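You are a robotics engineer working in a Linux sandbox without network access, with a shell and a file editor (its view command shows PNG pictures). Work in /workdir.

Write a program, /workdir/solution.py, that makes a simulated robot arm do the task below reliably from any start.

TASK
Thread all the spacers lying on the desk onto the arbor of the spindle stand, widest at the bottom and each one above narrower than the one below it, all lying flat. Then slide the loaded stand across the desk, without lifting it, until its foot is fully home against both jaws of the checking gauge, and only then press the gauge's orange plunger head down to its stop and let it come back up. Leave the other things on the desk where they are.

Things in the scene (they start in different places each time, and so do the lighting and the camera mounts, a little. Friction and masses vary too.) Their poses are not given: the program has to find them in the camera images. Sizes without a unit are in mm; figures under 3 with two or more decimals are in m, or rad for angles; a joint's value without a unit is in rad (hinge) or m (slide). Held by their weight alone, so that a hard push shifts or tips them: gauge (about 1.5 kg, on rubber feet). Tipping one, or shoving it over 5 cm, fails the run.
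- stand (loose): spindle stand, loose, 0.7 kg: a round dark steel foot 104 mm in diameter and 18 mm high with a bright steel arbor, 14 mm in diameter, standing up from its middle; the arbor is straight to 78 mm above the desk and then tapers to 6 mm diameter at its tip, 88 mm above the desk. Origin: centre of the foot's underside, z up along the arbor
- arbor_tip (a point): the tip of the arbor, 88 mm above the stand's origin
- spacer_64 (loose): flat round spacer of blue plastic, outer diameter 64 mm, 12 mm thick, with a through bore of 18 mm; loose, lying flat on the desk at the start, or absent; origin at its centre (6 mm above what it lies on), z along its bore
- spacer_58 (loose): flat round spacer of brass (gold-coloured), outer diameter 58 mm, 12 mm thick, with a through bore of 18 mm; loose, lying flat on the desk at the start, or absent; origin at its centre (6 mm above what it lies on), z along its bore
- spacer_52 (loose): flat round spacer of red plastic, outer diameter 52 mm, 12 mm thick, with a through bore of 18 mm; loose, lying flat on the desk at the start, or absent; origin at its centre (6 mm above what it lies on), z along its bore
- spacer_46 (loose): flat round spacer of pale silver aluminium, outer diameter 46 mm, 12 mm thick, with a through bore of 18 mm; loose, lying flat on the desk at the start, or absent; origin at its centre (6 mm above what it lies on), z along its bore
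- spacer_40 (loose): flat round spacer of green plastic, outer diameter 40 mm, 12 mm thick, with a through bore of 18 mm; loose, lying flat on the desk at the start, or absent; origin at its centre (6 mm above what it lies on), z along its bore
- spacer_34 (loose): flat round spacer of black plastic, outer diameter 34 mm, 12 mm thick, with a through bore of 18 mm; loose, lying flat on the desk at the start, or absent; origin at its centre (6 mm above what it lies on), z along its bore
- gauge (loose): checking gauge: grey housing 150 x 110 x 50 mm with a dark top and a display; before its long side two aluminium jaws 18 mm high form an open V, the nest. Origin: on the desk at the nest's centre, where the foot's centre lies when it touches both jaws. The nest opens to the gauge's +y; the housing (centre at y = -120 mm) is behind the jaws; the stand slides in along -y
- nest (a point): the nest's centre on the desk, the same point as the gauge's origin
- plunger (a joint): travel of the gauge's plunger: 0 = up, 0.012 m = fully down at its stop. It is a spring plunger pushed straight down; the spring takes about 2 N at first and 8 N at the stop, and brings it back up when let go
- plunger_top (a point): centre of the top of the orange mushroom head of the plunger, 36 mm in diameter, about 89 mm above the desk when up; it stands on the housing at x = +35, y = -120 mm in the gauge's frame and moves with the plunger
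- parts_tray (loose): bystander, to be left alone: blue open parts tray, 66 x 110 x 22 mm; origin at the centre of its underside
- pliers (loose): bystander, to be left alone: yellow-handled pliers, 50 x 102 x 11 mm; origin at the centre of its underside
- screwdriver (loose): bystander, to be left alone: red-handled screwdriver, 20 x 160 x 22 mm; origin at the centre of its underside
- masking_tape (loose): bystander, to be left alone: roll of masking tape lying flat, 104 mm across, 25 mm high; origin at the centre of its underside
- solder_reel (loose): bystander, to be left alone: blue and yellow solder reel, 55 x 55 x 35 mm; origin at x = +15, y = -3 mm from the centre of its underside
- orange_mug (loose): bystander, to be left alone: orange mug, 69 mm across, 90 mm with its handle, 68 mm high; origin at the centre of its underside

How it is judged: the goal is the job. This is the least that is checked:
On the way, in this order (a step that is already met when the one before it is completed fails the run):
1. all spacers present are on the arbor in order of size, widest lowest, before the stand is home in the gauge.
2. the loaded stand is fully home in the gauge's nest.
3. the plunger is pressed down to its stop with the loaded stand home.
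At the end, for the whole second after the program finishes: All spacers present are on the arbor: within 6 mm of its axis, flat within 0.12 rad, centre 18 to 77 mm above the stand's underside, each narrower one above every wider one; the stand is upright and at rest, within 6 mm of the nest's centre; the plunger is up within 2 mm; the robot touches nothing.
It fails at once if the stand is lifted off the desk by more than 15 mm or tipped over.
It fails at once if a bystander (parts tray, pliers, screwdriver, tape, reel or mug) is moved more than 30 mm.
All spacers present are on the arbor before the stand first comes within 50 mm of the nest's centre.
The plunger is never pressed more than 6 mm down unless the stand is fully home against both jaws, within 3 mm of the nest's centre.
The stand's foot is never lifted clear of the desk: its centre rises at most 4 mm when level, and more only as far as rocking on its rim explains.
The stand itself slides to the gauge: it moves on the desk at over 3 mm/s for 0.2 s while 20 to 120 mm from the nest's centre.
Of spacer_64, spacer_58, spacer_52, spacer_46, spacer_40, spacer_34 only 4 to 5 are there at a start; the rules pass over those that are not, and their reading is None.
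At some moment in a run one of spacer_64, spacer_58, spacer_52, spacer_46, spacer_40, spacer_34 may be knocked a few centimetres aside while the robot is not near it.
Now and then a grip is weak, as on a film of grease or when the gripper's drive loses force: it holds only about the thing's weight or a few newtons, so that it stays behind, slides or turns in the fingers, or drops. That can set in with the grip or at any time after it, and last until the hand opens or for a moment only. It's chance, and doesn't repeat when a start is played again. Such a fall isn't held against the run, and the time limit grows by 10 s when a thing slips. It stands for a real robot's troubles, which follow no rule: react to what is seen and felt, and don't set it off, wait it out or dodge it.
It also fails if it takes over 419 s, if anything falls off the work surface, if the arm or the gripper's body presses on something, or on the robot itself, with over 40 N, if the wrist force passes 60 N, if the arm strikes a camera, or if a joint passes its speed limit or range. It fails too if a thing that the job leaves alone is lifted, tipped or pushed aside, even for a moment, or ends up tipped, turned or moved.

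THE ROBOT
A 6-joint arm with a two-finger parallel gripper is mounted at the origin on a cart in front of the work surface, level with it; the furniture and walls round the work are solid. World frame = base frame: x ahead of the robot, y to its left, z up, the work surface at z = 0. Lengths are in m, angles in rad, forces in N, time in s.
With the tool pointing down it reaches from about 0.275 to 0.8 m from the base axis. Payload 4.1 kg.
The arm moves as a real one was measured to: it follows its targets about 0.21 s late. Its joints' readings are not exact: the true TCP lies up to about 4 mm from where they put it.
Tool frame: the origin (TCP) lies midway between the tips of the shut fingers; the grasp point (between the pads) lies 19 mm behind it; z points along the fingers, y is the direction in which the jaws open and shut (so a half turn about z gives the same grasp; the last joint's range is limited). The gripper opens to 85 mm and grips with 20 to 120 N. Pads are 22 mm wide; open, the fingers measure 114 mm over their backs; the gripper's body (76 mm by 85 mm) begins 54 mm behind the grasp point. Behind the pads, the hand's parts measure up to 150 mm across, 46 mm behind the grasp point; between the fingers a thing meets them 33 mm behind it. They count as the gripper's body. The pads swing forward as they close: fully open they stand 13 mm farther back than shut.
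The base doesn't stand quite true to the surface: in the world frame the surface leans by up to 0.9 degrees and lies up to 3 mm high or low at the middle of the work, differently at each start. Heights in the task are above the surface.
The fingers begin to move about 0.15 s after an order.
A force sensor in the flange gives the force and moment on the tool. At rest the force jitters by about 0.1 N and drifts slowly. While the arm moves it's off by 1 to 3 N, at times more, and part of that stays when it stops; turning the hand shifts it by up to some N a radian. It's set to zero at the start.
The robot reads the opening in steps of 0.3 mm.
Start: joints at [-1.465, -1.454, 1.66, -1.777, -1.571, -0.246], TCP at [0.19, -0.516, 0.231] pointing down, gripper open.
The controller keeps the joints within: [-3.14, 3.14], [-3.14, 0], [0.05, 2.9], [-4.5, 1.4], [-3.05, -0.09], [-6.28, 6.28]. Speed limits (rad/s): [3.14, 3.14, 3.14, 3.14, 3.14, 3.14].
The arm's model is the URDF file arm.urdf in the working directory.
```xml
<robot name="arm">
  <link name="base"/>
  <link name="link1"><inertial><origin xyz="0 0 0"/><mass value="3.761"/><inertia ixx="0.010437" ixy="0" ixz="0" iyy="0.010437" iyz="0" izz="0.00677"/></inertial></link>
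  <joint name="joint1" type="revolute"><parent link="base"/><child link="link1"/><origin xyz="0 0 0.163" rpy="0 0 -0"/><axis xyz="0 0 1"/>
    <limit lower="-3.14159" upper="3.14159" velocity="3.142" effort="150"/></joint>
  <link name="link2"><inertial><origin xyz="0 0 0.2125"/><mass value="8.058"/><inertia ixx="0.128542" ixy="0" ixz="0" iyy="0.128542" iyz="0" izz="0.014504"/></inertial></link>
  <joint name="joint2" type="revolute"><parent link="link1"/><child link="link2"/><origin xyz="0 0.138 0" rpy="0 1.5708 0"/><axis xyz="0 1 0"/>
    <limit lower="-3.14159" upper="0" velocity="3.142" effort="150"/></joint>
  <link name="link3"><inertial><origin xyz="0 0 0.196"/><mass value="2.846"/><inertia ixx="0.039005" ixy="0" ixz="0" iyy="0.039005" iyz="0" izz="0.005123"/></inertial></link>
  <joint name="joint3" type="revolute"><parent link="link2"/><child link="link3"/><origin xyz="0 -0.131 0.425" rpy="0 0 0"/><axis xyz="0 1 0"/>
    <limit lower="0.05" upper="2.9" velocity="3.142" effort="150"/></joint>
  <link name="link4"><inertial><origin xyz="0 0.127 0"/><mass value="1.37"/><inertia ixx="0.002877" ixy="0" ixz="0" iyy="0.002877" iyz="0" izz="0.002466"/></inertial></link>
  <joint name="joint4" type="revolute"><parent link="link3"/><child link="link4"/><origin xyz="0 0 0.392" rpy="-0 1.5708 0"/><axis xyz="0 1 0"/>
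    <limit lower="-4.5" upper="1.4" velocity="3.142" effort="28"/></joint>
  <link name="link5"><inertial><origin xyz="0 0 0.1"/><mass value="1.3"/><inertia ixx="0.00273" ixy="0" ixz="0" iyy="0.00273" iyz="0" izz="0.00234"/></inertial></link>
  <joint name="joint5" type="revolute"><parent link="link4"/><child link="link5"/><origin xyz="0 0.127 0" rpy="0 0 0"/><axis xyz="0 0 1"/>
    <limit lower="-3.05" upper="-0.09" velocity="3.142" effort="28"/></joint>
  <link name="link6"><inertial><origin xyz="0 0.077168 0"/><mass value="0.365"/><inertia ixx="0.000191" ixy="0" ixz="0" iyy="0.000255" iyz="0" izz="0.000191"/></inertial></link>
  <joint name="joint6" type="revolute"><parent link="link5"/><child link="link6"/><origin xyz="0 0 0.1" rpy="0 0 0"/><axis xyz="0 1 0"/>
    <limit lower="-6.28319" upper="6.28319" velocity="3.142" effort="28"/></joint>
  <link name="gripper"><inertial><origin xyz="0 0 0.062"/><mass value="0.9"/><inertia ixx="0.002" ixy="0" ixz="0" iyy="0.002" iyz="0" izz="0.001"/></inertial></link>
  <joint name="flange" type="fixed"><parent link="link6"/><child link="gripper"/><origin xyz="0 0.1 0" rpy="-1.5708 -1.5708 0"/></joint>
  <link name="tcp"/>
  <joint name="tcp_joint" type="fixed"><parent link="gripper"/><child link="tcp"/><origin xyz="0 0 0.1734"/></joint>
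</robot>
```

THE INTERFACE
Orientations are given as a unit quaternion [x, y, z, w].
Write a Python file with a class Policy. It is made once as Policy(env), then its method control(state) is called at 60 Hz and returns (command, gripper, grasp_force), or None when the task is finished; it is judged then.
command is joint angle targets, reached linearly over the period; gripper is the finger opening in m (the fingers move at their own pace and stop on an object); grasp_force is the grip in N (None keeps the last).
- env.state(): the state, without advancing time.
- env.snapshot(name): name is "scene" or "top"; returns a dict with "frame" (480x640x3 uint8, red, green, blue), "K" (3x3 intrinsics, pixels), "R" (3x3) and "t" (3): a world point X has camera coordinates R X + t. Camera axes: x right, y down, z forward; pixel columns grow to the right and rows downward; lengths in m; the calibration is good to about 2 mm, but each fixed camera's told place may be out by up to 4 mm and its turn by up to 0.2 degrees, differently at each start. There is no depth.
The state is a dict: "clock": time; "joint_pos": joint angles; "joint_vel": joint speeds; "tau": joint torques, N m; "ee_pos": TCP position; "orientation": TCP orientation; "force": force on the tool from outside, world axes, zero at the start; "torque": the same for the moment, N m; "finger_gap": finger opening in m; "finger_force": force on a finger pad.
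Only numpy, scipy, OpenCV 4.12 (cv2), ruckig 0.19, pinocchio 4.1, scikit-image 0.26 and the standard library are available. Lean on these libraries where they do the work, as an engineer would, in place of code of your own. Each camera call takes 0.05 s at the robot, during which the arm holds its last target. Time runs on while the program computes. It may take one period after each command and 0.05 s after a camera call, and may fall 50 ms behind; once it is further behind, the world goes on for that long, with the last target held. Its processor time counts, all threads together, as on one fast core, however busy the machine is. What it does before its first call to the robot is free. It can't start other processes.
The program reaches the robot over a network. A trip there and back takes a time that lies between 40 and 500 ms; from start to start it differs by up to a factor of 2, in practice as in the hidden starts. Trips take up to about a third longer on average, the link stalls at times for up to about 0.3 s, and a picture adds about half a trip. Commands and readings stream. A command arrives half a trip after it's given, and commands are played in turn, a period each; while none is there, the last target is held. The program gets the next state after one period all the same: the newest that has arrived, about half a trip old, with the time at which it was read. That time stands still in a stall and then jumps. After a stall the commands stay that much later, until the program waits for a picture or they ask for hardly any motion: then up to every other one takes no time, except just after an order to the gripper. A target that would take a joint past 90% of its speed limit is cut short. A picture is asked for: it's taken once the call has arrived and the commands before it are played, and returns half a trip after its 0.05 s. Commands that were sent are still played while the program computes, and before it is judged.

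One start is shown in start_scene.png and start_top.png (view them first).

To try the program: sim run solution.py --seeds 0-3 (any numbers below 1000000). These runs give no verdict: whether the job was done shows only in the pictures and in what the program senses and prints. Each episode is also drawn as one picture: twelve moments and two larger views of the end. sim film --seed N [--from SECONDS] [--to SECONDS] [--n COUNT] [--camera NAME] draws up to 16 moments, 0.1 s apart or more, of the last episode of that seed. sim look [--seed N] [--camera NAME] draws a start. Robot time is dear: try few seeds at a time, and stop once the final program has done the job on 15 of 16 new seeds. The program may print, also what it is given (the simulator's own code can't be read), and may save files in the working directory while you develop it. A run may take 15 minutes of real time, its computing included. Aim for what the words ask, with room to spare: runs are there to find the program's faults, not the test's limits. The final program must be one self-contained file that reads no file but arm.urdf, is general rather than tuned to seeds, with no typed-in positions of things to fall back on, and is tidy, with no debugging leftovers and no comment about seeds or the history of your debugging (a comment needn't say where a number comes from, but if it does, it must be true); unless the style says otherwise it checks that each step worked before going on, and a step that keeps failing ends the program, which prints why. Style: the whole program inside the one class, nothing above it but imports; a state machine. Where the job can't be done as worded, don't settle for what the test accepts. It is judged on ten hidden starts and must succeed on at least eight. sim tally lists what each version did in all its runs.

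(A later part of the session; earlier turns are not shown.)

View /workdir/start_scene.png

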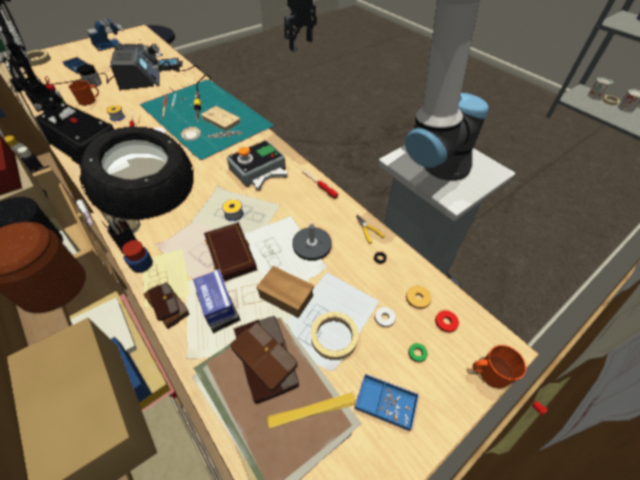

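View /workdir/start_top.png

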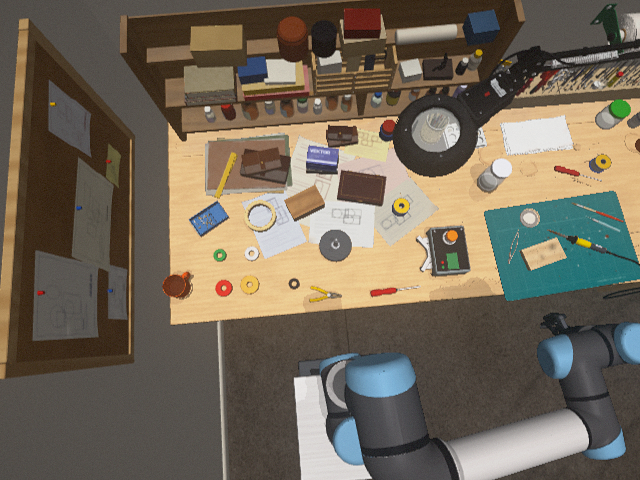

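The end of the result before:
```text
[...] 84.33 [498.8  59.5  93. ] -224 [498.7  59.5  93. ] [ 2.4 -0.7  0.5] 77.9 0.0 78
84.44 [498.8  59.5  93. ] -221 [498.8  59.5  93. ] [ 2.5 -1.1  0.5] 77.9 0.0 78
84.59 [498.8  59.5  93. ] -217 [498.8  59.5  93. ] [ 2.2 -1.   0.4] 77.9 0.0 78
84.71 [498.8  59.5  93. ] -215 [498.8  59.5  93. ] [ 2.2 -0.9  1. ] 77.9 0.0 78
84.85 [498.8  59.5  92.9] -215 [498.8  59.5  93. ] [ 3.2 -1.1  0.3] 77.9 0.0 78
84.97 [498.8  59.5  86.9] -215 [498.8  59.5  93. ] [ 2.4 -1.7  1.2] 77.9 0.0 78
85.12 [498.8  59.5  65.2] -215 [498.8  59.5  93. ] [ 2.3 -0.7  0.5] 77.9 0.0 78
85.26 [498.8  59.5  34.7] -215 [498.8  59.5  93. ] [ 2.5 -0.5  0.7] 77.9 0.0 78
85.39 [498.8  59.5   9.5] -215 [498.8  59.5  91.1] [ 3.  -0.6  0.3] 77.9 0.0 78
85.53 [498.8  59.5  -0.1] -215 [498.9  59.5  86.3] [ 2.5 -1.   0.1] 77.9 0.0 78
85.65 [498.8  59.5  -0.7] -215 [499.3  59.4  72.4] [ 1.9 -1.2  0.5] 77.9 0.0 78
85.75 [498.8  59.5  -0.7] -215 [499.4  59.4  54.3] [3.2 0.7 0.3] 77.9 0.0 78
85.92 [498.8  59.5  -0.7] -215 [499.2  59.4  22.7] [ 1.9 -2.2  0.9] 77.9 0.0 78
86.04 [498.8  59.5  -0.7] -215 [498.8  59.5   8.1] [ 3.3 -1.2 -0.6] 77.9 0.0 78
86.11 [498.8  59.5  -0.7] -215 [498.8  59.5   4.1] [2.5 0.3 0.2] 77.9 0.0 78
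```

```bash
cd /workdir; cat -n solution.py | sed -n 1,420p
```

```bash
cd /workdir; cat -n solution.py | sed -n '421,$p'; awk 'length>118' solution.py
```

```text
     1	from collections import Counter, deque
     2	
     3	import cv2
     4	import numpy as np
     5	import pinocchio as pin
     6	from ruckig import InputParameter, Ruckig, Trajectory
     7	from scipy.ndimage import distance_transform_edt, gaussian_filter1d
     8	from scipy.spatial.transform import Rotation
     9	from scipy.stats import trim_mean
    10	
    11	
    12	class Policy:
    13	    """Threads the spacers onto the stand, slides the stand into the gauge and presses the plunger.
    14	
    15	    A state machine. Each state is a generator that yields once per control period and returns
    16	    the name of the next state:
    17	
    18	        SURVEY -> CALIBRATE -> INSPECT -> PICK -> THREAD or SET_DOWN -> INSPECT ...
    19	        INSPECT -> SLIDE -> SEAT -> PRESS -> DONE
    20	
    21	    The cameras and the arm disagree by more than the bore's clearance, so the desk's height is
    22	    found by touch and the cameras are tied to the arm by centring the arbor between the fingers.
    23	    A pose is (x, y, z, yaw, tilt): yaw is the heading of the jaws' axis, tilt a turn about it.
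    24	    """
    25	
    26	    PERIOD = 1 / 60
    27	    TIME_LIMIT = 412.0
    28	
    29	    # Spacers by outer diameter in mm; all other lengths are in m.
    30	    SPACERS = {64: "blue", 58: "brass", 52: "red", 46: "silver", 40: "green", 34: "black"}
    31	    THICKNESS = 0.012
    32	    BORE_RADIUS = 0.009
    33	    FOOT_RADIUS = 0.052
    34	    FOOT_HEIGHT = 0.018
    35	    ARBOR_WIDTH = 0.014
    36	    ARBOR_SHOULDER = 0.078
    37	    ARBOR_TIP = 0.088
    38	    HOUSING_TOP = 0.050
    39	    JAW_ANGLE = np.radians(35)  # of each jaw's face to the housing's front
    40	    HEAD_TOP = 0.089
    41	    HEAD_RADIUS = 0.018
    42	    HEAD_IN_GAUGE = np.array([0.035, -0.120])
    43	    PLUNGER_TRAVEL = 0.012
    44	
    45	    REACH = 0.8
    46	    OPEN = 0.085
    47	    PAD_HALF_WIDTH = 0.011
    48	    GRIP_FORCE = 20.0
    49	    GRIP_HEIGHT = 0.003         # fingertips above a held spacer's underside
    50	    LOWEST_OVER_ARBOR = 0.041   # TCP height that keeps the palm off the arbor's tip
    51	    TRAVEL_HEIGHT = 0.14
    52	    PUSH_GAP = 0.044
    53	    PUSH_TILT = 0.15            # leans the hand's body away from the stack
    54	    PUSH_HEIGHT = 0.0075
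    55	    ARM_STIFFNESS = 25e3        # N/m, roughly; it falls with reach
    56	    STIFF_LEAD = 0.001          # how far the target may lead the arm towards something rigid
    57	
    58	    CELL = 0.002
    59	    # Hue and its tolerance in degrees, then the ranges of saturation and value.
    60	    COLOURS = {
    61	        "blue": (220, 25, 0.4, 1, 0.25, 1),
    62	        "brass": (46, 18, 0.45, 1, 0.35, 1),
    63	        "red": (0, 14, 0.45, 1, 0.3, 1),
    64	        "silver": (0, 180, 0, 0.2, 0.45, 1),
    65	        "green": (130, 35, 0.3, 1, 0.2, 1),
    66	        "black": (0, 180, 0, 1, 0, 0.45),
    67	        "steel": (0, 180, 0, 0.35, 0.1, 0.62),
    68	        "orange": (32, 16, 0.6, 1, 0.55, 1),
    69	        "wood": (45, 25, 0, 0.56, 0.38, 1),
    70	    }
    71	    SHADES = {"blue": (-1, 0, 1), "brass": (0.5, 0.5, -1), "red": (1, -1, 0),
    72	              "green": (-1, 1, 0), "orange": (1, 0, -1)}
    73	    LEAST_CONTRAST = {"blue": 35, "brass": 6, "red": 20, "silver": 4, "green": 18, "black": 18,
    74	                      "steel": 15, "orange": 10}
    75	
    76	    def __init__(self, env):
    77	        self.env = env
    78	        self.model = pin.buildModelFromUrdf("arm.urdf")
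    79	        self.data = self.model.createData()
    80	        self.tcp = self.model.getFrameId("tcp")
    81	
    82	        self.state = env.state()
    83	        self.forces = deque(maxlen=12)
    84	        self.joints = np.array(self.state["joint_pos"])
    85	        jaw_axis = Rotation.from_quat(self.state["orientation"]).as_matrix()[:, 1]
    86	        self.pose = np.r_[self.state["ee_pos"], np.arctan2(jaw_axis[1], jaw_axis[0]), 0.0]
    87	        self.park_pose = self.pose.copy()
    88	        self.gap = self.OPEN
    89	
    90	        # The desk as height and two slopes, with their covariance.
    91	        self.plane_origin = np.array([0.53, 0.0])
    92	        self.plane = np.zeros(3)
    93	        self.plane_cov = np.diag([0.003, 0.008, 0.008]) ** 2
    94	        self.camera_shift = {"top": np.zeros(2), "scene": np.zeros(2)}
    95	        self.work_grid = self._grid(self.plane_origin, 0.27, 0.62)
    96	
    97	        self.top = self.scene = None
    98	        self.stand = self.nest = self.gauge_yaw = None
    99	        self.nest_trim = np.zeros(2)
   100	        self.loose = {}         # size -> latest sighting of each spacer still to be threaded
   101	        self.threaded = []
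   102	        self.target = None      # size of the spacer being worked on
   103	        self.handled = False    # whether the fingers have closed on it
   104	        self.before_handling = None
   105	        self.slide_force = 0.0
   106	        self.attempts = Counter()
   107	        self.machine = self._run()
   108	
   109	    def control(self, state):
   110	        self.state = state
   111	        self.forces.append(state["force"])
   112	        try:
   113	            if state["clock"] > self.TIME_LIMIT:
   114	                raise RuntimeError("out of time")
   115	            next(self.machine)
   116	        except StopIteration:
   117	            return None
   118	        except RuntimeError as reason:
   119	            print(f"Stopped, job not done: {reason}")
   120	            return None
   121	        return self.joints, self.gap, self.GRIP_FORCE
   122	
   123	    # ------------------------------------------------------------------ states
   124	
   125	    def _run(self):
   126	        states = {"SURVEY": self._survey, "CALIBRATE": self._calibrate, "INSPECT": self._inspect,
   127	                  "PICK": self._pick, "THREAD": self._thread, "SET_DOWN": self._set_down,
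   128	                  "SLIDE": self._slide, "SEAT": self._seat, "PRESS": self._press}
   129	        name = "SURVEY"
   130	        while name != "DONE":
   131	            name = yield from states[name]()
   132	        print(f"Done at {self.state['clock']:.0f} s: threaded {self.threaded}, stand home, plunger pressed.")
   133	
   134	    def _retry(self, problem, limit=3):
   135	        """Note a step that did not work; end the program when it keeps failing."""
   136	        self.attempts[problem] += 1
   137	        if self.attempts[problem] > limit:
   138	            raise RuntimeError(f"{problem} ({limit + 1} times)")
   139	        print(f"{self.state['clock']:.0f} s: {problem}; trying again.")
   140	
   141	    def _survey(self):
   142	        """Make sure that everything the job needs is in sight before moving."""
   143	        yield from self._look()
   144	        seen = self._find_stand(self.scene, self._grid(self.stand, 0.09, 0.09))
   145	        if seen is None:
   146	            self._retry("the scene camera does not show the stand")
   147	            return "SURVEY"
   148	        self.camera_shift["scene"] += self.stand - seen
   149	        self._sight_spacers()
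   150	        if len(self.loose) < 4:
   151	            self._retry("fewer than four spacers are in sight")
   152	            return "SURVEY"
   153	        return "CALIBRATE"
   154	
   155	    def _calibrate(self):
   156	        """Touch the desk, centre the arbor between the fingers and tie the cameras to that place."""
   157	        stand = self.stand
   158	        towards_gauge = self._direction(self.nest - stand)
   159	        yaw = self._heading(towards_gauge)
   160	        free_spot = stand + 0.11 * towards_gauge
   161	        self.gap = 0.0
   162	        yield from self._move_over(free_spot, self.TRAVEL_HEIGHT, yaw + np.pi / 2)
   163	        if not (yield from self._touch_desk(free_spot)):
   164	            raise RuntimeError("the desk is not at the expected height")
   165	        yield from self._rise(self.ARBOR_TIP + 0.02)
   166	
   167	        self.gap = self.OPEN
   168	        yield from self._move_over(stand, self.ARBOR_TIP + 0.02)
   169	        pinch_poses = [np.r_[stand, self._desk(stand) + self.LOWEST_OVER_ARBOR + 0.002, self.pose[3] + turn, 0]
   170	                       for turn in (0, np.pi / 2)]
   171	        pinches = 0
   172	        while pinches < 2:
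   173	            yield from self._move(pinch_poses[0])
   174	            pinch_poses.reverse()
   175	            yield from self._settle()
   176	            if (yield from self._grasp(self.ARBOR_WIDTH)):
   177	                pinches += 1
   178	            else:
   179	                pinches = 0
   180	                self._retry("the fingers did not close on the arbor")
   181	            yield from self._open(0.06)
   182	
   183	        yield from self._look()
   184	        for shot in (self.top, self.scene):
   185	            seen = self._find_stand(shot, self._grid(stand, 0.09, 0.09))
   186	            if seen is None or np.linalg.norm(stand - seen) > 0.02:
   187	                self._retry("the stand is not where the fingers left it", limit=1)
   188	                return "CALIBRATE"
   189	            self.camera_shift[shot["name"]] += stand - seen
   190	        return "INSPECT"
   191	
   192	    def _inspect(self):
   193	        """See what became of the last spacer and choose the next one."""
   194	        yield from self._look()
   195	        if self.handled and self._on_arbor(self.target):
   196	            del self.loose[self.target]
   197	            self.threaded.append(self.target)
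   198	            self.handled = False
   199	        in_sight = self._sight_spacers()
   200	        if not self.loose:
   201	            return "SLIDE"
   202	        self.target = max(self.loose)
   203	        if self.threaded and self.target > self.threaded[-1]:
   204	            raise RuntimeError(f"spacer {self.target} turned up after a narrower one was threaded")
   205	        if self.target not in in_sight:
   206	            self._retry(f"spacer {self.target} is neither on the desk nor on the arbor")
   207	            return "INSPECT"
   208	        return "PICK"
   209	
   210	    def _pick(self):
   211	        """Grip the target spacer across its diameter and lift it."""
   212	        size = self.target
   213	        width, xy, height = size / 1000, self.loose[size]["xy"], self.loose[size]["height"]
   214	        propped = self._is_propped(size)
   215	        yaw, gap, tight = self._plan_grasp(size)
   216	        self.gap = gap
   217	
   218	        in_place = moved = False
   219	        if propped:
   220	            yield from self._move_over(xy, self.TRAVEL_HEIGHT, yaw)
   221	        else:
   222	            # With the jaws across its line of sight, the scene camera sees past the hand.
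   223	            across_view = self._heading(self._eye(self.scene)[:2] - xy) + np.pi / 2
   224	            yield from self._move_over(xy, self.TRAVEL_HEIGHT, across_view)
   225	            yield from self._move_over(xy, self.ARBOR_TIP + 0.004)
   226	            yield from self._settle()
   227	            in_place, moved = self._check_from_above()
   228	            problem = f"a spacer moved while the hand was on its way to spacer {size}"
   229	            if moved and not self.attempts[problem]:
   230	                self._retry(problem)
   231	                return "INSPECT"
   232	            yield from self._move_over(xy, self.ARBOR_TIP + 0.004, yaw)
   233	
   234	        grip_level = max(self.GRIP_HEIGHT, height - 0.008) - self._pad_setback(width)
   235	        if tight or moved or not in_place:
   236	            # Something may be under a finger, so feel the way down.
   237	            start = max(height, self.FOOT_HEIGHT) + 0.008 - self._pad_setback(gap)
   238	            if np.linalg.norm(xy - self.stand) < 0.045:
   239	                start = max(start, self.LOWEST_OVER_ARBOR)
   240	            yield from self._move_over(xy, start, speed=0.2)
   241	            blocked = yield from self._feel_down(self._desk(xy) + grip_level, self.STIFF_LEAD, 3.0)
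   242	            if blocked:
   243	                swing = self._pad_setback(gap) - self._pad_setback(width)
   244	                grip_level = self.pose[2] - self._desk(xy) + swing + 0.002
   245	        elif self._desk_doubt(xy) > 0.0009 and not (yield from self._touch_desk(xy)):
   246	            self._retry(f"the fingers met something beside spacer {size}")
   247	            return "INSPECT"
   248	        yield from self._move_over(xy, grip_level)
   249	        yield from self._settle()
   250	
   251	        if not self.handled:
   252	            self.handled, self.before_handling = True, (self.top, self.scene)
   253	        if (yield from self._grasp(width)):
   254	            yield from self._move_over(xy, grip_level + 0.03, speed=0.1)
   255	            yield from self._settle()
   256	            if self._holding(width):
   257	                return "SET_DOWN" if propped else "THREAD"
   258	        yield from self._open(gap)
   259	        self._retry(f"the fingers got no firm hold of spacer {size}", limit=4)
   260	        return "INSPECT"
   261	
   262	    def _thread(self):
   263	        """Carry the spacer low to the stand, lower it down the arbor and let it go."""
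   264	        size = self.target
   265	        width = size / 1000
   266	        hang = self._pad_setback(width) - self.GRIP_HEIGHT      # spacer's underside above the TCP
   267	        above_tip = self.ARBOR_TIP + 0.013 - hang
   268	        outward = self.pose[:2] - self.stand
   269	        beside = self.stand + self._direction(outward) * min(np.linalg.norm(outward), 0.075 + width / 2)
   270	        for xy, height in ((beside, self.pose[2] - self._desk(self.pose[:2])),
   271	                           (beside, above_tip), (self.stand, above_tip)):
   272	            if not self._holding(width):
   273	                break
   274	            if not self._firm():
   275	                self._retry(f"the grip on spacer {size} went weak", limit=4)
   276	                return "SET_DOWN"
   277	            yield from self._move_over(xy, height, speed=0.25)
   278	        yield from self._settle()
   279	        if not self._holding(width):
   280	            self._retry(f"spacer {size} slipped out on the way", limit=4)
   281	            return "INSPECT"
   282	
   283	        stack_top = self.FOOT_HEIGHT + self.THICKNESS * len(self.threaded)
   284	        release = max(self.LOWEST_OVER_ARBOR, stack_top + 0.003 - hang)
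   285	        blocked = yield from self._feel_down(self._desk(self.stand) + release, 0.007, 10.0)
   286	        underside = self.pose[2] - self._desk(self.stand) + hang
   287	        if blocked and underside > self.ARBOR_SHOULDER + 0.001 and self._holding(width):
   288	            self._retry(f"spacer {size} caught on the arbor's tip")
   289	            return "SET_DOWN"
   290	        yield from self._open(width + 0.012)
   291	        return "INSPECT"
   292	
   293	    def _set_down(self):
   294	        """Lay the held spacer flat on a free patch of desk, to be gripped afresh."""
   295	        width = self.target / 1000
   296	        spot = self._free_spot(self.pose[:2], self.target)
   297	        level = self.GRIP_HEIGHT - self._pad_setback(width)
   298	        if np.linalg.norm(self.pose[:2] - self.stand) < self.FOOT_RADIUS + width / 2:
   299	            yield from self._rise(self.ARBOR_TIP + 0.005 + width / 2)
   300	        yield from self._move_over(spot, self.pose[2] - self._desk(self.pose[:2]), speed=0.15)
   301	        yield from self._move_over(spot, level + width / 2 + 0.005)
   302	        if "axis" in self.loose[self.target]:
   303	            # Tilted, a spacer that is held on edge falls flat when it is let go.
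   304	            lean = np.sign(self._unit(self.pose[3] + np.pi / 2) @ (self.stand - spot))
   305	            yield from self._move(self.pose + [0, 0, 0, 0, 0.5 * lean], speed=0.2)
   306	            level += 0.006
   307	        yield from self._feel_down(self._desk(spot) + level + 3 * self._desk_doubt(spot), 0.005, 6.0)
   308	        yield from self._open(width + 0.016)
   309	        return "INSPECT"
   310	
   311	    def _slide(self):
   312	        """Push the loaded stand to just short of the nest, and tie the top camera to it there."""
   313	        goal = self.nest + 0.025 * self._unit(self.gauge_yaw + np.pi / 2)
   314	        direction = self._direction(goal - self.stand)
   315	        yield from self._get_behind_stand(direction)
   316	        tare = self._force()
   317	        resistance = []
   318	        for _ in self._move(self._push_pose(goal, direction), speed=0.05):
   319	            resistance.append((tare - self._force(3))[:2] @ direction)
   320	            if resistance[-1] > 20:
   321	                yield from self._back_off(direction)
   322	                raise RuntimeError("the stand is blocked on its way to the gauge")
   323	            yield
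   324	        self.slide_force = np.median(resistance[len(resistance) // 2:])
   325	        yield from self._settle()
   326	        yield from self._back_off(direction)
   327	
   328	        yield from self._look()
   329	        if np.linalg.norm(goal - self.stand) > 0.010:
   330	            self._retry("the stand did not follow the fingers")
   331	            return "SEAT" if np.linalg.norm(self.nest - self.stand) < 0.05 else "SLIDE"
   332	        correction = goal - self.stand
   333	        self.camera_shift["top"] += correction
   334	        self.stand, self.nest = goal, self.nest + correction
   335	        return "SEAT"
   336	
   337	    def _seat(self):
   338	        """Push the foot home, giving way sideways for as long as only one jaw pushes back."""
   339	        inward = self._unit(self.gauge_yaw - np.pi / 2)
   340	        sideways = self._unit(self.gauge_yaw)
   341	        far = np.linalg.norm(self.nest - self.stand) > 0.015
   342	        direction = self._direction(self.nest - self.stand) if far else inward
   343	        yield from self._get_behind_stand(direction)
   344	        tare = self._force()
   345	        yield from self._move(self._push_pose(self.nest - 0.004 * direction, direction), speed=0.015)
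   346	        met_jaws, last_side = False, 0
   347	        for _ in range(8):
   348	            met_jaws = yield from self._feel(np.r_[inward, 0], 0.010, self.STIFF_LEAD,
   349	                                             self.slide_force + 4, tare)
   350	            side_force = (self._force(3) - tare)[:2] @ sideways
   351	            if not met_jaws or abs(side_force) < 1.8 or side_force * last_side < 0:
   352	                break
   353	            last_side = np.sign(side_force)
   354	            step = 0.0007 * last_side * sideways - 0.0003 * inward
   355	            yield from self._move(self.pose + np.r_[step, 0, 0, 0])
   356	            yield from self._wait(0.8)
   357	        yield from self._back_off(direction)
   358	
   359	        yield from self._look()
   360	        if not met_jaws or np.linalg.norm(self.nest - self.stand) > 0.0022:
   361	            self._retry("the stand is not fully home")
   362	            return "SEAT"
   363	        return "PRESS"
   364	
   365	    def _press(self):
   366	        """Press the plunger to its stop, let it up again and check the result."""
   367	        head = self.nest + self._turn(self.gauge_yaw) @ self.HEAD_IN_GAUGE
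   368	        before = self._head_in_scene(head)
   369	        self.gap = 0.0
   370	        yield from self._move_over(head, self.TRAVEL_HEIGHT, self.gauge_yaw)
   371	        yield from self._move_over(head, self.HEAD_TOP + 0.009)
   372	        yield from self._settle()
   373	        tare, down = self._force(), np.array([0, 0, -1.0])
   374	        at_stop = False
   375	        if (yield from self._feel(down, 0.022, 0.0025, 4.5, tare)):
   376	            sprung = self.pose[2]
   377	            at_stop = yield from self._feel(down, self.PLUNGER_TRAVEL, 1.4 * self.STIFF_LEAD, 12.5, tare)
   378	            at_stop = at_stop and sprung - self.pose[2] > self.PLUNGER_TRAVEL / 4
   379	            yield from self._wait(0.5)
   380	        yield from self._move_over(head, self.HEAD_TOP + 0.009, speed=0.03)
   381	
   382	        yield from self._look()
   383	        if np.linalg.norm(self._head_in_scene(head) - before) > 0.003:
   384	            raise RuntimeError("the plunger did not come back up")
   385	        if np.linalg.norm(self.nest - self.stand) > 0.003:
   386	            self._retry("the stand is not fully home")
   387	            return "SEAT"
   388	        if not at_stop:
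   389	            self._retry("the plunger's stop was not felt")
   390	            return "PRESS"
   391	        return "DONE"
   392	
   393	    # ------------------------------------------------------------------ pushing
   394	
   395	    def _push_pose(self, foot, direction):
   396	        """Pose at which both fingertips touch the rim of a foot centred at `foot`."""
   397	        yaw = self._nearest_yaw(self._heading(direction) + np.pi / 2)
   398	        tilt = self.PUSH_TILT * np.sign(self._unit(yaw + np.pi / 2) @ direction)
   399	        reach = self.PAD_HALF_WIDTH + np.sqrt(self.FOOT_RADIUS ** 2 - (self.PUSH_GAP / 2) ** 2)
   400	        xy = foot - reach * direction
   401	        return np.r_[xy, self._desk(xy) + self.PUSH_HEIGHT - self._pad_setback(self.PUSH_GAP), yaw, tilt]
   402	
   403	    def _get_behind_stand(self, direction):
   404	        self.gap = self.PUSH_GAP
   405	        pose = self._push_pose(self.stand - 0.007 * direction, direction)
   406	        yield from self._move(pose + [0, 0, self.TRAVEL_HEIGHT, 0, 0])
   407	        yield from self._move(pose, speed=0.2)
   408	        yield from self._settle()
   409	
   410	    def _back_off(self, direction):
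   411	        yield from self._move(self.pose - np.r_[0.007 * direction, 0, 0, 0], speed=0.05)
   412	        yield from self._rise(self.TRAVEL_HEIGHT)
   413	
   414	    # ------------------------------------------------------------------ motion and touch
   415	
   416	    def _command(self, pose):
   417	        """Make `pose` the target, solving for the joints from their last values."""
   418	        rotation = Rotation.from_euler("ZXY", [pose[3] + np.pi / 2, np.pi, pose[4]]).as_matrix()
   419	        for _ in range(2):
   420	            jacobian = pin.computeFrameJacobian(self.model, self.data, self.joints, self.tcp,
```

```text
   421	                                                pin.LOCAL_WORLD_ALIGNED)
   422	            frame = pin.updateFramePlacement(self.model, self.data, self.tcp)
   423	            error = np.r_[pose[:3] - frame.translation, pin.log3(rotation @ frame.rotation.T)]
   424	            self.joints = self.joints + np.linalg.solve(jacobian, error)
   425	        self.pose = np.array(pose)
   426	
   427	    def _move(self, goal, speed=0.5):
   428	        """Go to a pose in a straight line, from rest to rest."""
   429	        start, change = self.pose, goal - self.pose
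   430	        length = np.linalg.norm(change[:3]) + 0.25 * np.abs(change[3:]).max()
   431	        if length < 1e-5:
   432	            return
   433	        limits, path = InputParameter(1), Trajectory(1)
   434	        limits.current_position, limits.target_position = [0.0], [length]
   435	        limits.max_velocity, limits.max_acceleration, limits.max_jerk = [speed], [1.0], [6.0]
   436	        Ruckig(1).calculate(limits, path)
   437	        for time in np.arange(0, path.duration, self.PERIOD) + self.PERIOD:
   438	            self._command(start + change * path.at_time(min(time, path.duration))[0][0] / length)
   439	            yield
   440	
   441	    def _move_over(self, xy, height, yaw=None, speed=0.5):
   442	        """Go, pointing down, to `height` above the desk at xy."""
   443	        yaw = self.pose[3] if yaw is None else self._nearest_yaw(yaw)
   444	        yield from self._move(np.r_[xy, self._desk(xy) + height, yaw, 0], speed)
   445	
   446	    def _rise(self, height):
   447	        climb = self._desk(self.pose[:2]) + height - self.pose[2]
   448	        yield from self._move(self.pose + [0, 0, max(climb, 0), 0, 0], speed=0.25)
   449	
   450	    def _nearest_yaw(self, yaw):
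   451	        return self.pose[3] + (yaw - self.pose[3] + np.pi / 2) % np.pi - np.pi / 2
   452	
   453	    def _wait(self, seconds):
   454	        for _ in range(round(seconds / self.PERIOD)):
   455	            yield
   456	
   457	    def _settle(self):
   458	        """Wait until the readings show the arm at its target."""
   459	        deadline = self.state["clock"] + 2.0
   460	        while np.abs(self.state["joint_pos"] - self.joints).max() > 0.0005 and self.state["clock"] < deadline:
   461	            yield
   462	        yield from self._wait(0.15)
   463	
   464	    def _force(self, samples=8):
   465	        return np.median(list(self.forces)[-samples:], axis=0)
   466	
   467	    def _feel(self, direction, distance, lead, limit, tare):
   468	        """Advance until the resistance passes `limit` (True) or `distance` is covered (False).
   469	
   470	        The target leads the reported position by at most `lead` plus the arm's give under the load,
   471	        which bounds the overshoot whatever the network's delay. On contact it returns to that position.
   472	        """
   473	        start, covered, deadline = self.pose, 0.0, self.state["clock"] + 3.0
   474	        while self.state["clock"] < deadline:
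   475	            reached = (self.state["ee_pos"] - start[:3]) @ direction
   476	            resistance = (tare - self._force(3)) @ direction
   477	            if resistance > limit:
   478	                self._command(start + np.r_[reached * direction, 0, 0])
   479	                return True
   480	            if reached > distance - 0.0004:
   481	                break
   482	            leash = reached + lead + max(resistance, 0) / self.ARM_STIFFNESS
   483	            advanced = min(distance, covered + 2 * lead * self.PERIOD, leash)
   484	            if advanced > covered + 1e-6:
   485	                covered, deadline = advanced, self.state["clock"] + 3.0
   486	                self._command(start + np.r_[covered * direction, 0, 0])
   487	            yield
   488	        return False
   489	
   490	    def _feel_down(self, z, lead, limit):
   491	        yield from self._settle()
   492	        return (yield from self._feel(np.array([0, 0, -1.0]), self.pose[2] - z, lead, limit, self._force()))
   493	
   494	    def _desk_doubt(self, xy):
   495	        row = np.r_[1, xy - self.plane_origin]
   496	        return np.sqrt(row @ self.plane_cov @ row)
   497	
   498	    def _touch_desk(self, xy):
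   499	        """Find the desk under xy with the fingertips and update the plane; False if it isn't met."""
   500	        margin, setback = 3 * self._desk_doubt(xy) + 0.001, self._pad_setback(self.gap)
   501	        yield from self._move_over(xy, margin - setback, speed=0.2)
   502	        if not (yield from self._feel_down(self._desk(xy) - margin - setback, self.STIFF_LEAD, 3.0)):
   503	            return False
   504	        row = np.r_[1, xy - self.plane_origin]
   505	        gain = self.plane_cov @ row / (row @ self.plane_cov @ row + 0.0004 ** 2)
   506	        self.plane = self.plane + gain * (self.pose[2] + setback - self._desk(xy))
   507	        self.plane_cov = self.plane_cov - np.outer(gain, row @ self.plane_cov)
   508	        self._command(self.pose + [0, 0, 0.002, 0, 0])
   509	        return True
   510	
   511	    # ------------------------------------------------------------------ gripper
   512	
   513	    @staticmethod
   514	    def _pad_setback(gap):
   515	        """How far the fingertips stand behind the TCP; they swing on a 57.5 mm link."""
   516	        return 0.0572 - np.sqrt(0.0575 ** 2 - (gap / 2 - 0.0055) ** 2)
   517	
   518	    def _holding(self, width):
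   519	        slack = width - self.state["finger_gap"]
   520	        return slack > -0.003 and (slack < 0.005 or self.state["finger_force"] > 0.3)
   521	
   522	    def _firm(self):
   523	        return self.state["finger_force"] > 0.75 * self.GRIP_FORCE
   524	
   525	    def _grasp(self, width):
   526	        """Close on a thing of this width, but not so far that empty fingers swing into the desk."""
   527	        self.gap = width - 0.008
   528	        deadline = self.state["clock"] + 2.5
   529	        while not (self._holding(width) and self._firm()) and self.state["clock"] < deadline:
   530	            yield
   531	        yield from self._wait(0.25)
   532	        return self._holding(width) and self._firm()
   533	
   534	    def _open(self, gap):
   535	        self.gap = min(gap, self.OPEN)
   536	        deadline = self.state["clock"] + 2.5
   537	        while self.state["finger_gap"] < self.gap - 0.002 and self.state["clock"] < deadline:
   538	            yield
   539	
   540	    # ------------------------------------------------------------------ the scene
   541	
   542	    def _snapshot(self, name):
   543	        shot = self.env.snapshot(name)
   544	        frame = np.float32(shot["frame"])
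   545	        evened = frame * 230 / np.maximum(frame.max(-1, keepdims=True), 110)
   546	        return dict(shot, name=name, frame=frame, evened=evened)
   547	
   548	    def _look(self):
   549	        """Park the arm out of the cameras' way, take both pictures and find the stand and the gauge."""
   550	        if np.linalg.norm(self.pose - self.park_pose) > 1e-4:
   551	            yield from self._rise(self.TRAVEL_HEIGHT)
   552	            yield from self._move(self.park_pose)
   553	        while True:
   554	            self.scene, self.top = self._snapshot("scene"), self._snapshot("top")
   555	            stand, gauge = self._find_stand(self.top, self.work_grid), self._find_gauge(self.top)
   556	            yield
   557	            if stand is not None and gauge is not None:
   558	                self.stand, (nest, self.gauge_yaw) = stand, gauge
   559	                if np.linalg.norm(stand - nest) > 0.12:
   560	                    self.nest_trim = self._trim_from_jaws(self.top, nest, self.gauge_yaw)
   561	                self.nest = nest + self.nest_trim
   562	                return
   563	            self._retry("the stand or the gauge is not in sight", limit=5)
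   564	
   565	    def _sight_spacers(self):
   566	        """Update the loose spacers from the latest pictures; returns the sizes that were seen."""
   567	        seen = {}
   568	        for size in self.SPACERS:
   569	            if size in self.loose or (size not in self.threaded and len(self.loose) + len(self.threaded) < 5):
   570	                if self.handled and size == self.target:
   571	                    sighting = self._find_spacer(size, 0.045) or self._find_tumbled(size)
   572	                else:
   573	                    sighting = self._find_spacer(size, 0.025)
   574	                if sighting:
   575	                    seen[size] = sighting
   576	        self.loose.update(seen)
   577	        return set(seen)
   578	
   579	    def _on_arbor(self, size):
   580	        """Whether this spacer is the top of the stack, lying at the height where it belongs."""
   581	        height = self.FOOT_HEIGHT + self.THICKNESS * (len(self.threaded) + 1)
   582	        share = self._face_share(self.top, self.stand, 0.012, size / 2000 - 0.003, height, self.SPACERS[size])
   583	        patch = self._find_tumbled(size)
   584	        hung_up = patch is not None and patch["height"] > height + 0.002
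   585	        return share > 0.7 and not hung_up and self._find_spacer(size, 0.025) is None
   586	
   587	    def _check_from_above(self):
   588	        """With the hand over the target: whether it is seen in place, and whether it or a neighbour has moved."""
   589	        shot = self._snapshot("scene")
   590	        in_place = moved = False
   591	        for size, sighting in self.loose.items():
   592	            window = self._grid(sighting["xy"], 0.12, 0.12)
   593	            was, now = (next(self._spacer_views(view, window, size), None) for view in (self.scene, shot))
   594	            if was is None or now is None:
   595	                continue
   596	            if np.linalg.norm(now - was) < 0.005:
   597	                in_place |= size == self.target
   598	            else:
   599	                moved |= np.linalg.norm(now - self.pose[:2]) < 0.11
   600	        return in_place, moved
   601	
   602	    def _round_things(self, but):
   603	        """Centre and radius of the stand's foot and of each loose spacer except one."""
   604	        spacers = [(sighting["xy"], size / 2000) for size, sighting in self.loose.items() if size != but]
   605	        return [(self.stand, self.FOOT_RADIUS)] + spacers
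   606	
   607	    def _is_propped(self, size):
   608	        """Whether a spacer rests on or against the stand or another spacer, or stands on its edge."""
   609	        xy = self.loose[size]["xy"]
   610	        overlaps = any(np.linalg.norm(xy - centre) < size / 2000 + radius - 0.003
   611	                       for centre, radius in self._round_things(size))
   612	        return overlaps or self.loose[size]["height"] > 0.020 or "axis" in self.loose[size]
   613	
   614	    def _not_desk(self, shot, points, height):
   615	        rgb = self._sample(shot, points, height)
   616	        return ~(self._has_colour(rgb, "wood") | self._has_colour(rgb, "silver"))
   617	
   618	    def _clutter(self, points, size):
   619	        """Masks of the points with something solid on them, and with something that may be a shadow."""
   620	        rgb = self._sample(self.top, points, 0.006)
   621	        value = rgb.max(-1)
   622	        dim = value < 0.75 * np.percentile(value, 75)
   623	        solid = cv2.morphologyEx(np.uint8(self._not_desk(self.top, points, 0.006)), cv2.MORPH_OPEN,
   624	                                 np.ones((2, 2), np.uint8)) > 0
   625	        own = np.linalg.norm(points - self.loose[size]["xy"], axis=-1) < size / 2000 + 0.006
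   626	        solid &= ~own
   627	        for centre, radius in self._round_things(size):
   628	            solid |= np.linalg.norm(points - centre, axis=-1) < radius
   629	        return solid, dim & ~own
   630	
   631	    def _plan_grasp(self, size):
   632	        """The yaw and opening that best clear the neighbours, and whether they are still tight."""
   633	        xy = self.loose[size]["xy"]
   634	        points = self._grid(xy, 0.1, 0.1)
   635	        solid, dim = self._clutter(points, size)
   636	        tall = self._not_desk(self.top, points, 0.065) & self._not_desk(self.scene, points, 0.065)
   637	        tall &= np.linalg.norm(points - xy, axis=-1) > 0.045
   638	        tall |= np.linalg.norm(points - self.stand, axis=-1) < (0.026 if self.threaded else 0.012)
   639	        near_solid, near_tall = (np.clip(1 - distance_transform_edt(~mask) * self.CELL / 0.012, 0, 1) ** 2
   640	                                 if mask.any() else np.zeros(mask.shape) for mask in (solid, tall))
   641	        # The top camera's errors run mostly along its line of sight, and the jaws centre along their axis.
   642	        preferred = self._heading(xy - self.stand)
   643	        yaws = [self.loose[size]["axis"]] if "axis" in self.loose[size] else np.radians(np.arange(0, 180, 5))
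   644	        plans = []
   645	        for spare, penalty in ((0.020, 0.0), (0.012, 0.02)):
   646	            gap = size / 1000 + spare
   647	            for yaw in yaws:
   648	                along, across = np.moveaxis(np.abs((points - xy) @ self._turn(yaw)), -1, 0)
   649	                fingers = (across < 0.013) & (along > gap / 2) & (along < gap / 2 + 0.015)
   650	                knuckles = (across < 0.018) & (along < gap / 2 + 0.033)
   651	                cost = (near_solid[fingers].max() + 3 * near_solid[fingers].mean() + near_tall[knuckles].max()
   652	                        + 0.5 * dim[fingers].mean() + 0.03 * np.sin(yaw - preferred) ** 2 + penalty)
   653	                tight = max(near_solid[fingers].max(), near_tall[knuckles].max()) > 0.5
   654	                plans.append((cost, yaw, gap, tight))
   655	        return min(plans)[1:]
   656	
   657	    def _free_spot(self, near, size):
   658	        """A place near `near` with room for a spacer and the fingers round it."""
   659	        points = self._grid(near, 0.2, 0.2)
   660	        solid, dim = self._clutter(points, size)
   661	        room = distance_transform_edt(np.pad(~(solid | dim), 1))[1:-1, 1:-1] * self.CELL
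   662	        score = np.minimum(room, size / 2000 + 0.035) - 0.1 * np.linalg.norm(points - near, axis=-1)
   663	        score[np.abs(np.linalg.norm(points, axis=-1) - 0.52) > 0.2] = -np.inf
   664	        return points[np.unravel_index(score.argmax(), score.shape)]
   665	
   666	    # ------------------------------------------------------------------ vision
   667	
   668	    def _desk(self, xy):
   669	        """Height of the desk under xy (any leading shape)."""
   670	        return self.plane[0] + (xy - self.plane_origin) @ self.plane[1:]
   671	
   672	    def _sample(self, shot, xy, height):
   673	        """Colours seen at a 2-D array of points lying `height` above the desk."""
   674	        world = np.dstack([xy - self.camera_shift[shot["name"]], self._desk(xy) + height])
   675	        pixel = (world @ (shot["K"] @ shot["R"]).T + shot["K"] @ shot["t"]).astype(np.float32)
   676	        return cv2.remap(shot["frame"], pixel[..., 0] / pixel[..., 2], pixel[..., 1] / pixel[..., 2],
   677	                         cv2.INTER_LINEAR, borderMode=cv2.BORDER_REPLICATE)
   678	
   679	    def _grid(self, centre, half_x, half_y):
   680	        xs, ys = (np.arange(-half, half, self.CELL) for half in (half_x, half_y))
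   681	        return centre + np.stack(np.meshgrid(xs, ys, indexing="ij"), -1)
   682	
   683	    @staticmethod
   684	    def _unit(angle):
   685	        return np.stack([np.cos(angle), np.sin(angle)], -1)
   686	
   687	    @staticmethod
   688	    def _direction(vector):
   689	        return vector / np.linalg.norm(vector)
   690	
   691	    @staticmethod
   692	    def _heading(vector):
   693	        return np.arctan2(vector[1], vector[0])
   694	
   695	    @staticmethod
   696	    def _turn(angle):
   697	        return np.array([[np.cos(angle), -np.sin(angle)], [np.sin(angle), np.cos(angle)]])
   698	
   699	    @staticmethod
   700	    def _eye(shot):
   701	        return -shot["R"].T @ shot["t"]
   702	
   703	    def _shade(self, rgb, colour):
   704	        """A grey level that is high on things of this colour and low on the desk."""
   705	        r, g, b = rgb[..., 0], rgb[..., 1], rgb[..., 2]
   706	        if colour == "silver":
   707	            return np.minimum(np.minimum(r, g), b)
   708	        if colour in ("black", "steel"):
   709	            return -np.maximum(np.maximum(r, g), b)
   710	        return rgb @ np.float32(self.SHADES[colour])
   711	
   712	    def _has_colour(self, rgb, colour):
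   713	        """Mask of the samples that could be of this colour."""
   714	        hsv = cv2.cvtColor(rgb / 255, cv2.COLOR_RGB2HSV)
   715	        hue, spread, sat_low, sat_high, val_low, val_high = self.COLOURS[colour]
   716	        return ((np.abs((hsv[..., 0] - hue + 180) % 360 - 180) <= spread)
   717	                & (hsv[..., 1] >= sat_low) & (hsv[..., 1] <= sat_high)
   718	                & (hsv[..., 2] >= val_low) & (hsv[..., 2] <= val_high))
   719	
   720	    def _edges(self, shot, points, normals, height, colour, span):
   721	        """Along each normal: how far off the shade falls fastest, and by how much."""
   722	        step = 0.0005
   723	        along = np.arange(-span - 0.002, span + 0.0021, step)
   724	        shade = self._shade(self._sample(shot, points[:, None] + along[:, None] * normals[:, None], height), colour)
   725	        fall = gaussian_filter1d(shade[:, :-8] - shade[:, 8:], 2, axis=1, mode="nearest")
   726	        peak = fall.argmax(1)
   727	        return along[4:-4][peak], fall[np.arange(len(peak)), peak]
   728	
   729	    def _fit_disc(self, shot, centre, radius, height, colour, wall=0.0):
   730	        """Fit a disc's outline. `wall` is the height of the side wall that belongs to it.
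   731	
   732	        Returns the centre and the edge contrast that holds round most of the outline.
   733	        """
   734	        normals = self._unit(np.linspace(0, 2 * np.pi, 48, endpoint=False))
   735	        eye = self._eye(shot)
   736	        rim = radius + np.abs(normals @ (eye[:2] - centre)) * wall / 2 / (eye[2] - height)
   737	        design = np.c_[normals, np.ones(len(normals))]
   738	        for span in (0.007, 0.005, 0.004):
   739	            offset, contrast = self._edges(shot, centre + rim[:, None] * normals, normals,
   740	                                           height - wall / 2, colour, span)
   741	            fit = self._robust_solve(design, offset)
   742	            centre = centre + fit[:2]
   743	        on_outline = (np.abs(offset - design @ fit) < 0.003) & (abs(fit[2]) < 0.003)
   744	        return centre, np.percentile(contrast * on_outline, 30)
   745	
   746	    @staticmethod
   747	    def _robust_solve(design, values):
   748	        weight = np.ones(len(values))
   749	        for _ in range(6):
   750	            fit = np.linalg.lstsq(design * weight[:, None], values * weight, rcond=None)[0]
   751	            weight = 1 / np.hypot(1, (values - design @ fit) / 0.001)
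   752	        return fit
   753	
   754	    def _face_share(self, shot, centre, inner, outer, height, colour):
   755	        """Share of an annulus that shows the colour."""
   756	        spokes = self._unit(np.linspace(0, 2 * np.pi, 32, endpoint=False))
   757	        points = centre + np.linspace(inner, outer, 4)[:, None, None] * spokes
   758	        return self._has_colour(self._sample(shot, points, height), colour).mean()
   759	
   760	    def _candidates(self, shot, grid, inner, outer, height, colour, count):
   761	        """Places in the grid that look most like an annulus of the colour."""
   762	        rgb = self._sample(shot, grid, height)
   763	        reach = int(outer / self.CELL)
   764	        distance = np.hypot(*np.mgrid[-reach:reach + 1, -reach:reach + 1]) * self.CELL
   765	        face = np.float32((distance > inner + 0.003) & (distance < outer - 0.003))
   766	        face /= face.sum()
   767	        share = cv2.filter2D(np.float32(self._has_colour(rgb, colour)), -1, face)
   768	        shade = cv2.blur(self._shade(rgb, colour), (2, 2))
   769	        steps = np.rint(self._unit(np.radians(np.arange(0, 360, 30))) * (outer + 0.005) / self.CELL).astype(int)
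   770	        surround = np.sort([np.roll(shade, step, (0, 1)) for step in steps], axis=0)[-4:-1].mean(0)
   771	        score = (cv2.filter2D(shade, -1, face) - surround) * share ** 2
   772	        peaks = (score == cv2.dilate(score, np.ones((9, 9), np.uint8))) & (share > 0.45) & (score > 0)
   773	        return grid[peaks][np.argsort(-score[peaks])[:count]]
   774	
   775	    def _find_stand(self, shot, grid):
   776	        """Centre of the stand's foot, or None."""
   777	        fits = [self._fit_disc(shot, place, self.FOOT_RADIUS, 0.015, "steel", wall=0.012)
   778	                for place in self._candidates(shot, grid, 0.038, self.FOOT_RADIUS, self.FOOT_HEIGHT, "steel", 8)]
   779	        centre, contrast = max(fits, key=lambda fit: fit[1], default=(None, 0))
   780	        return centre if contrast > self.LEAST_CONTRAST["steel"] else None
   781	
   782	    def _spacer_views(self, shot, grid, size):
   783	        """Centres of the rings in one picture that pass for this spacer, likeliest first.
   784	
   785	        After the picture itself, one with its brightness evened out is tried: it shows no shadows.
   786	        """
   787	        colour, radius, height = self.SPACERS[size], size / 2000, 0.010
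   788	        least = self.LEAST_CONTRAST[colour]
   789	        for view in (shot, dict(shot, frame=shot["evened"])):
   790	            for place in self._candidates(view, grid, self.BORE_RADIUS, radius, height, colour, 6):
   791	                centre, contrast = self._fit_disc(view, place, radius, height, colour)
   792	                share = self._face_share(view, centre, self.BORE_RADIUS + 0.003, radius - 0.003, height, colour)
   793	                # Only the top camera is sharp and steep enough to show the bore.
   794	                if contrast > least and share > 0.6 and (
   795	                        shot["name"] != "top" or self._ring_evidence(view, centre, size, height) > least + 20):
   796	                    yield centre
   797	
   798	    def _ring_evidence(self, shot, centre, size, height):
   799	        """How much the face stands out from the bore and from its surroundings; low for drawn lines."""
   800	        colour, radius = self.SPACERS[size], size / 2000
   801	        spokes = self._unit(np.radians(np.arange(0, 360, 15)))
   802	        _, bore = self._edges(shot, centre + self.BORE_RADIUS * spokes, -spokes, height, colour, 0.003)
   803	        radii = np.array([(self.BORE_RADIUS + radius) / 2, radius + 0.007])
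   804	        face, around = self._shade(self._sample(shot, centre + radii[:, None, None] * spokes, height), colour)
   805	        return np.median(bore) + min(np.median(bore), np.percentile(face, 30) - np.median(around))
   806	
   807	    def _triangulate(self, top_xy, scene_xy, height):
   808	        """Meet two sightings that were taken to lie at `height`: (xy, true height, miss)."""
   809	        slopes = [(self._eye(shot)[:2] - xy) / (self._eye(shot)[2] - height)
   810	                  for shot, xy in ((self.top, top_xy), (self.scene, scene_xy))]
   811	        parallax = slopes[1] - slopes[0]
   812	        rise = (top_xy - scene_xy) @ parallax / (parallax @ parallax)
   813	        return top_xy + rise * slopes[0], height + rise, np.linalg.norm(top_xy - scene_xy - rise * parallax)
   814	
   815	    def _find_spacer(self, size, highest):
   816	        """A spacer within reach that both cameras agree on and that is not on the arbor, or None."""
   817	        housing = self.nest + self._turn(self.gauge_yaw) @ [0, self.HEAD_IN_GAUGE[1]]
   818	        for top_xy in self._spacer_views(self.top, self.work_grid, size):
   819	            if (np.linalg.norm(top_xy) > self.REACH or np.linalg.norm(top_xy - housing) < 0.1
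   820	                    or np.linalg.norm(top_xy - self.stand) < 0.022):
   821	                continue
   822	            for scene_xy in self._spacer_views(self.scene, self._grid(top_xy, 0.08, 0.08), size):
   823	                xy, height, miss = self._triangulate(top_xy, scene_xy, 0.010)
   824	                if miss < 0.010 and -0.005 < height < highest:
   825	                    raised = self.handled and height > 0.020
   826	                    return {"xy": xy if raised else top_xy, "height": height if raised else 0.010}
   827	            # To the scene camera, aluminium can be just as bright as the paper it lies on.
   828	            if self.SPACERS[size] == "silver" and self._face_share(self.top, top_xy, 0.013, 0.03, 0.010, "silver") > 0.75:
   829	                return {"xy": top_xy, "height": 0.010}
   830	        return None
   831	
   832	    def _find_tumbled(self, size):
   833	        """A dropped spacer that isn't lying flat, as the patch of its colour that is new in both pictures.
   834	
   835	        Its "axis" is the heading of the patch's length, which is the spacer's level diameter.
   836	        """
   837	        height, patches = 0.02, []
   838	        for shot, before in zip((self.top, self.scene), self.before_handling):
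   839	            now, then = (self._sample(view, self.work_grid, height) for view in (shot, before))
   840	            new = (np.abs(now - then).max(-1) > 35) & self._has_colour(now, self.SPACERS[size])
   841	            _, labels, stats, _ = cv2.connectedComponentsWithStats(np.uint8(new))
   842	            areas = stats[1:, cv2.CC_STAT_AREA] * self.CELL ** 2
   843	            if areas.max(initial=0) < 0.6 * self.THICKNESS * size / 1000:
   844	                return None
   845	            patches.append(self.work_grid[labels == 1 + areas.argmax()])
   846	        xy, height, miss = self._triangulate(patches[0].mean(0), patches[1].mean(0), height)
   847	        if miss > 0.012 or not 0 < height < self.ARBOR_TIP + 0.02 or np.linalg.norm(xy) > self.REACH:
   848	            return None
   849	        return {"xy": xy, "height": height, "axis": self._heading(np.linalg.eigh(np.cov(patches[0].T))[1][:, 1])}
   850	
   851	    def _head_in_scene(self, head):
   852	        """Where the scene camera shows the plunger's head; the place shifts with its height."""
   853	        points = self._grid(head, 0.04, 0.04)
   854	        orange = self._has_colour(self._sample(self.scene, points, self.HEAD_TOP), "orange")
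   855	        return points[orange].mean(0) if orange.any() else head
   856	
   857	    def _find_gauge(self, shot):
   858	        """The nest's centre and the gauge's yaw, or None."""
   859	        height = self.HEAD_TOP - 0.003
   860	        for place in self._candidates(shot, self.work_grid, -1, self.HEAD_RADIUS, height, "orange", 6):
   861	            head, contrast = self._fit_disc(shot, place, self.HEAD_RADIUS, height, "orange")
   862	            # The display lies along the gauge's -x from the head, with the dark top between them.
   863	            angles = np.radians(np.arange(0, 360, 2))
   864	            spokes = head - np.linspace(0.055, 0.09, 8)[:, None, None] * self._unit(angles)
   865	            green = self._has_colour(self._sample(shot, spokes, self.HOUSING_TOP), "green").mean(0)
   866	            if contrast < self.LEAST_CONTRAST["orange"] or green.max() < 0.9:
   867	                continue
   868	            yaw = np.angle(np.sum(np.exp(1j * angles) * (green > 0.9)))
   869	            for span in (0.009, 0.006):
   870	                yaw += self._housing_twist(shot, head, yaw, span)
   871	            return head - self._turn(yaw) @ self.HEAD_IN_GAUGE, yaw
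   872	        return None
   873	
   874	    def _housing_twist(self, shot, head, yaw, span):
   875	        """Angle by which the four edges of the gauge's dark top are turned from `yaw`."""
   876	        middle = head - self._unit(yaw) * self.HEAD_IN_GAUGE[0]
   877	        design, offsets = [], []
   878	        for side, (distance, length) in enumerate([(0.072, 0.036), (0.050, 0.060)] * 2):
   879	            normal, tangent = self._unit(yaw + np.pi / 2 * np.array([side, side + 1]))
   880	            along = np.arange(-length, length, 0.002)
   881	            points = middle + distance * normal + along[:, None] * tangent
   882	            offset, _ = self._edges(shot, points, np.tile(normal, (len(along), 1)), self.HOUSING_TOP, "black", span)
   883	            design.append(np.c_[-along, np.tile(np.eye(4)[side], (len(along), 1))])
   884	            offsets.append(offset)
   885	        return self._robust_solve(np.vstack(design), np.concatenate(offsets))[0]
   886	
   887	    def _trim_from_jaws(self, shot, nest, yaw):
   888	        """Correction that puts the nest's centre one foot radius from each jaw's bright top edge."""
   889	        angles = yaw + np.pi / 2 + np.array([-1, 1]) * self.JAW_ANGLE
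   890	        along = np.arange(-0.014, 0.015, 0.001)
   891	        offsets = []
   892	        for normal, tangent in zip(self._unit(angles), self._unit(angles + np.pi / 2)):
   893	            points = nest - self.FOOT_RADIUS * normal + along[:, None] * tangent
   894	            offset, _ = self._edges(shot, points, np.tile(normal, (len(along), 1)), self.FOOT_HEIGHT, "silver", 0.004)
   895	            offsets.append(trim_mean(offset, 0.2))
   896	        trim = np.linalg.solve(self._unit(angles), offsets)
   897	        return trim if np.linalg.norm(trim) < 0.003 else np.zeros(2)
            if self.SPACERS[size] == "silver" and self._face_share(self.top, top_xy, 0.013, 0.03, 0.010, "silver") > 0.75:
```

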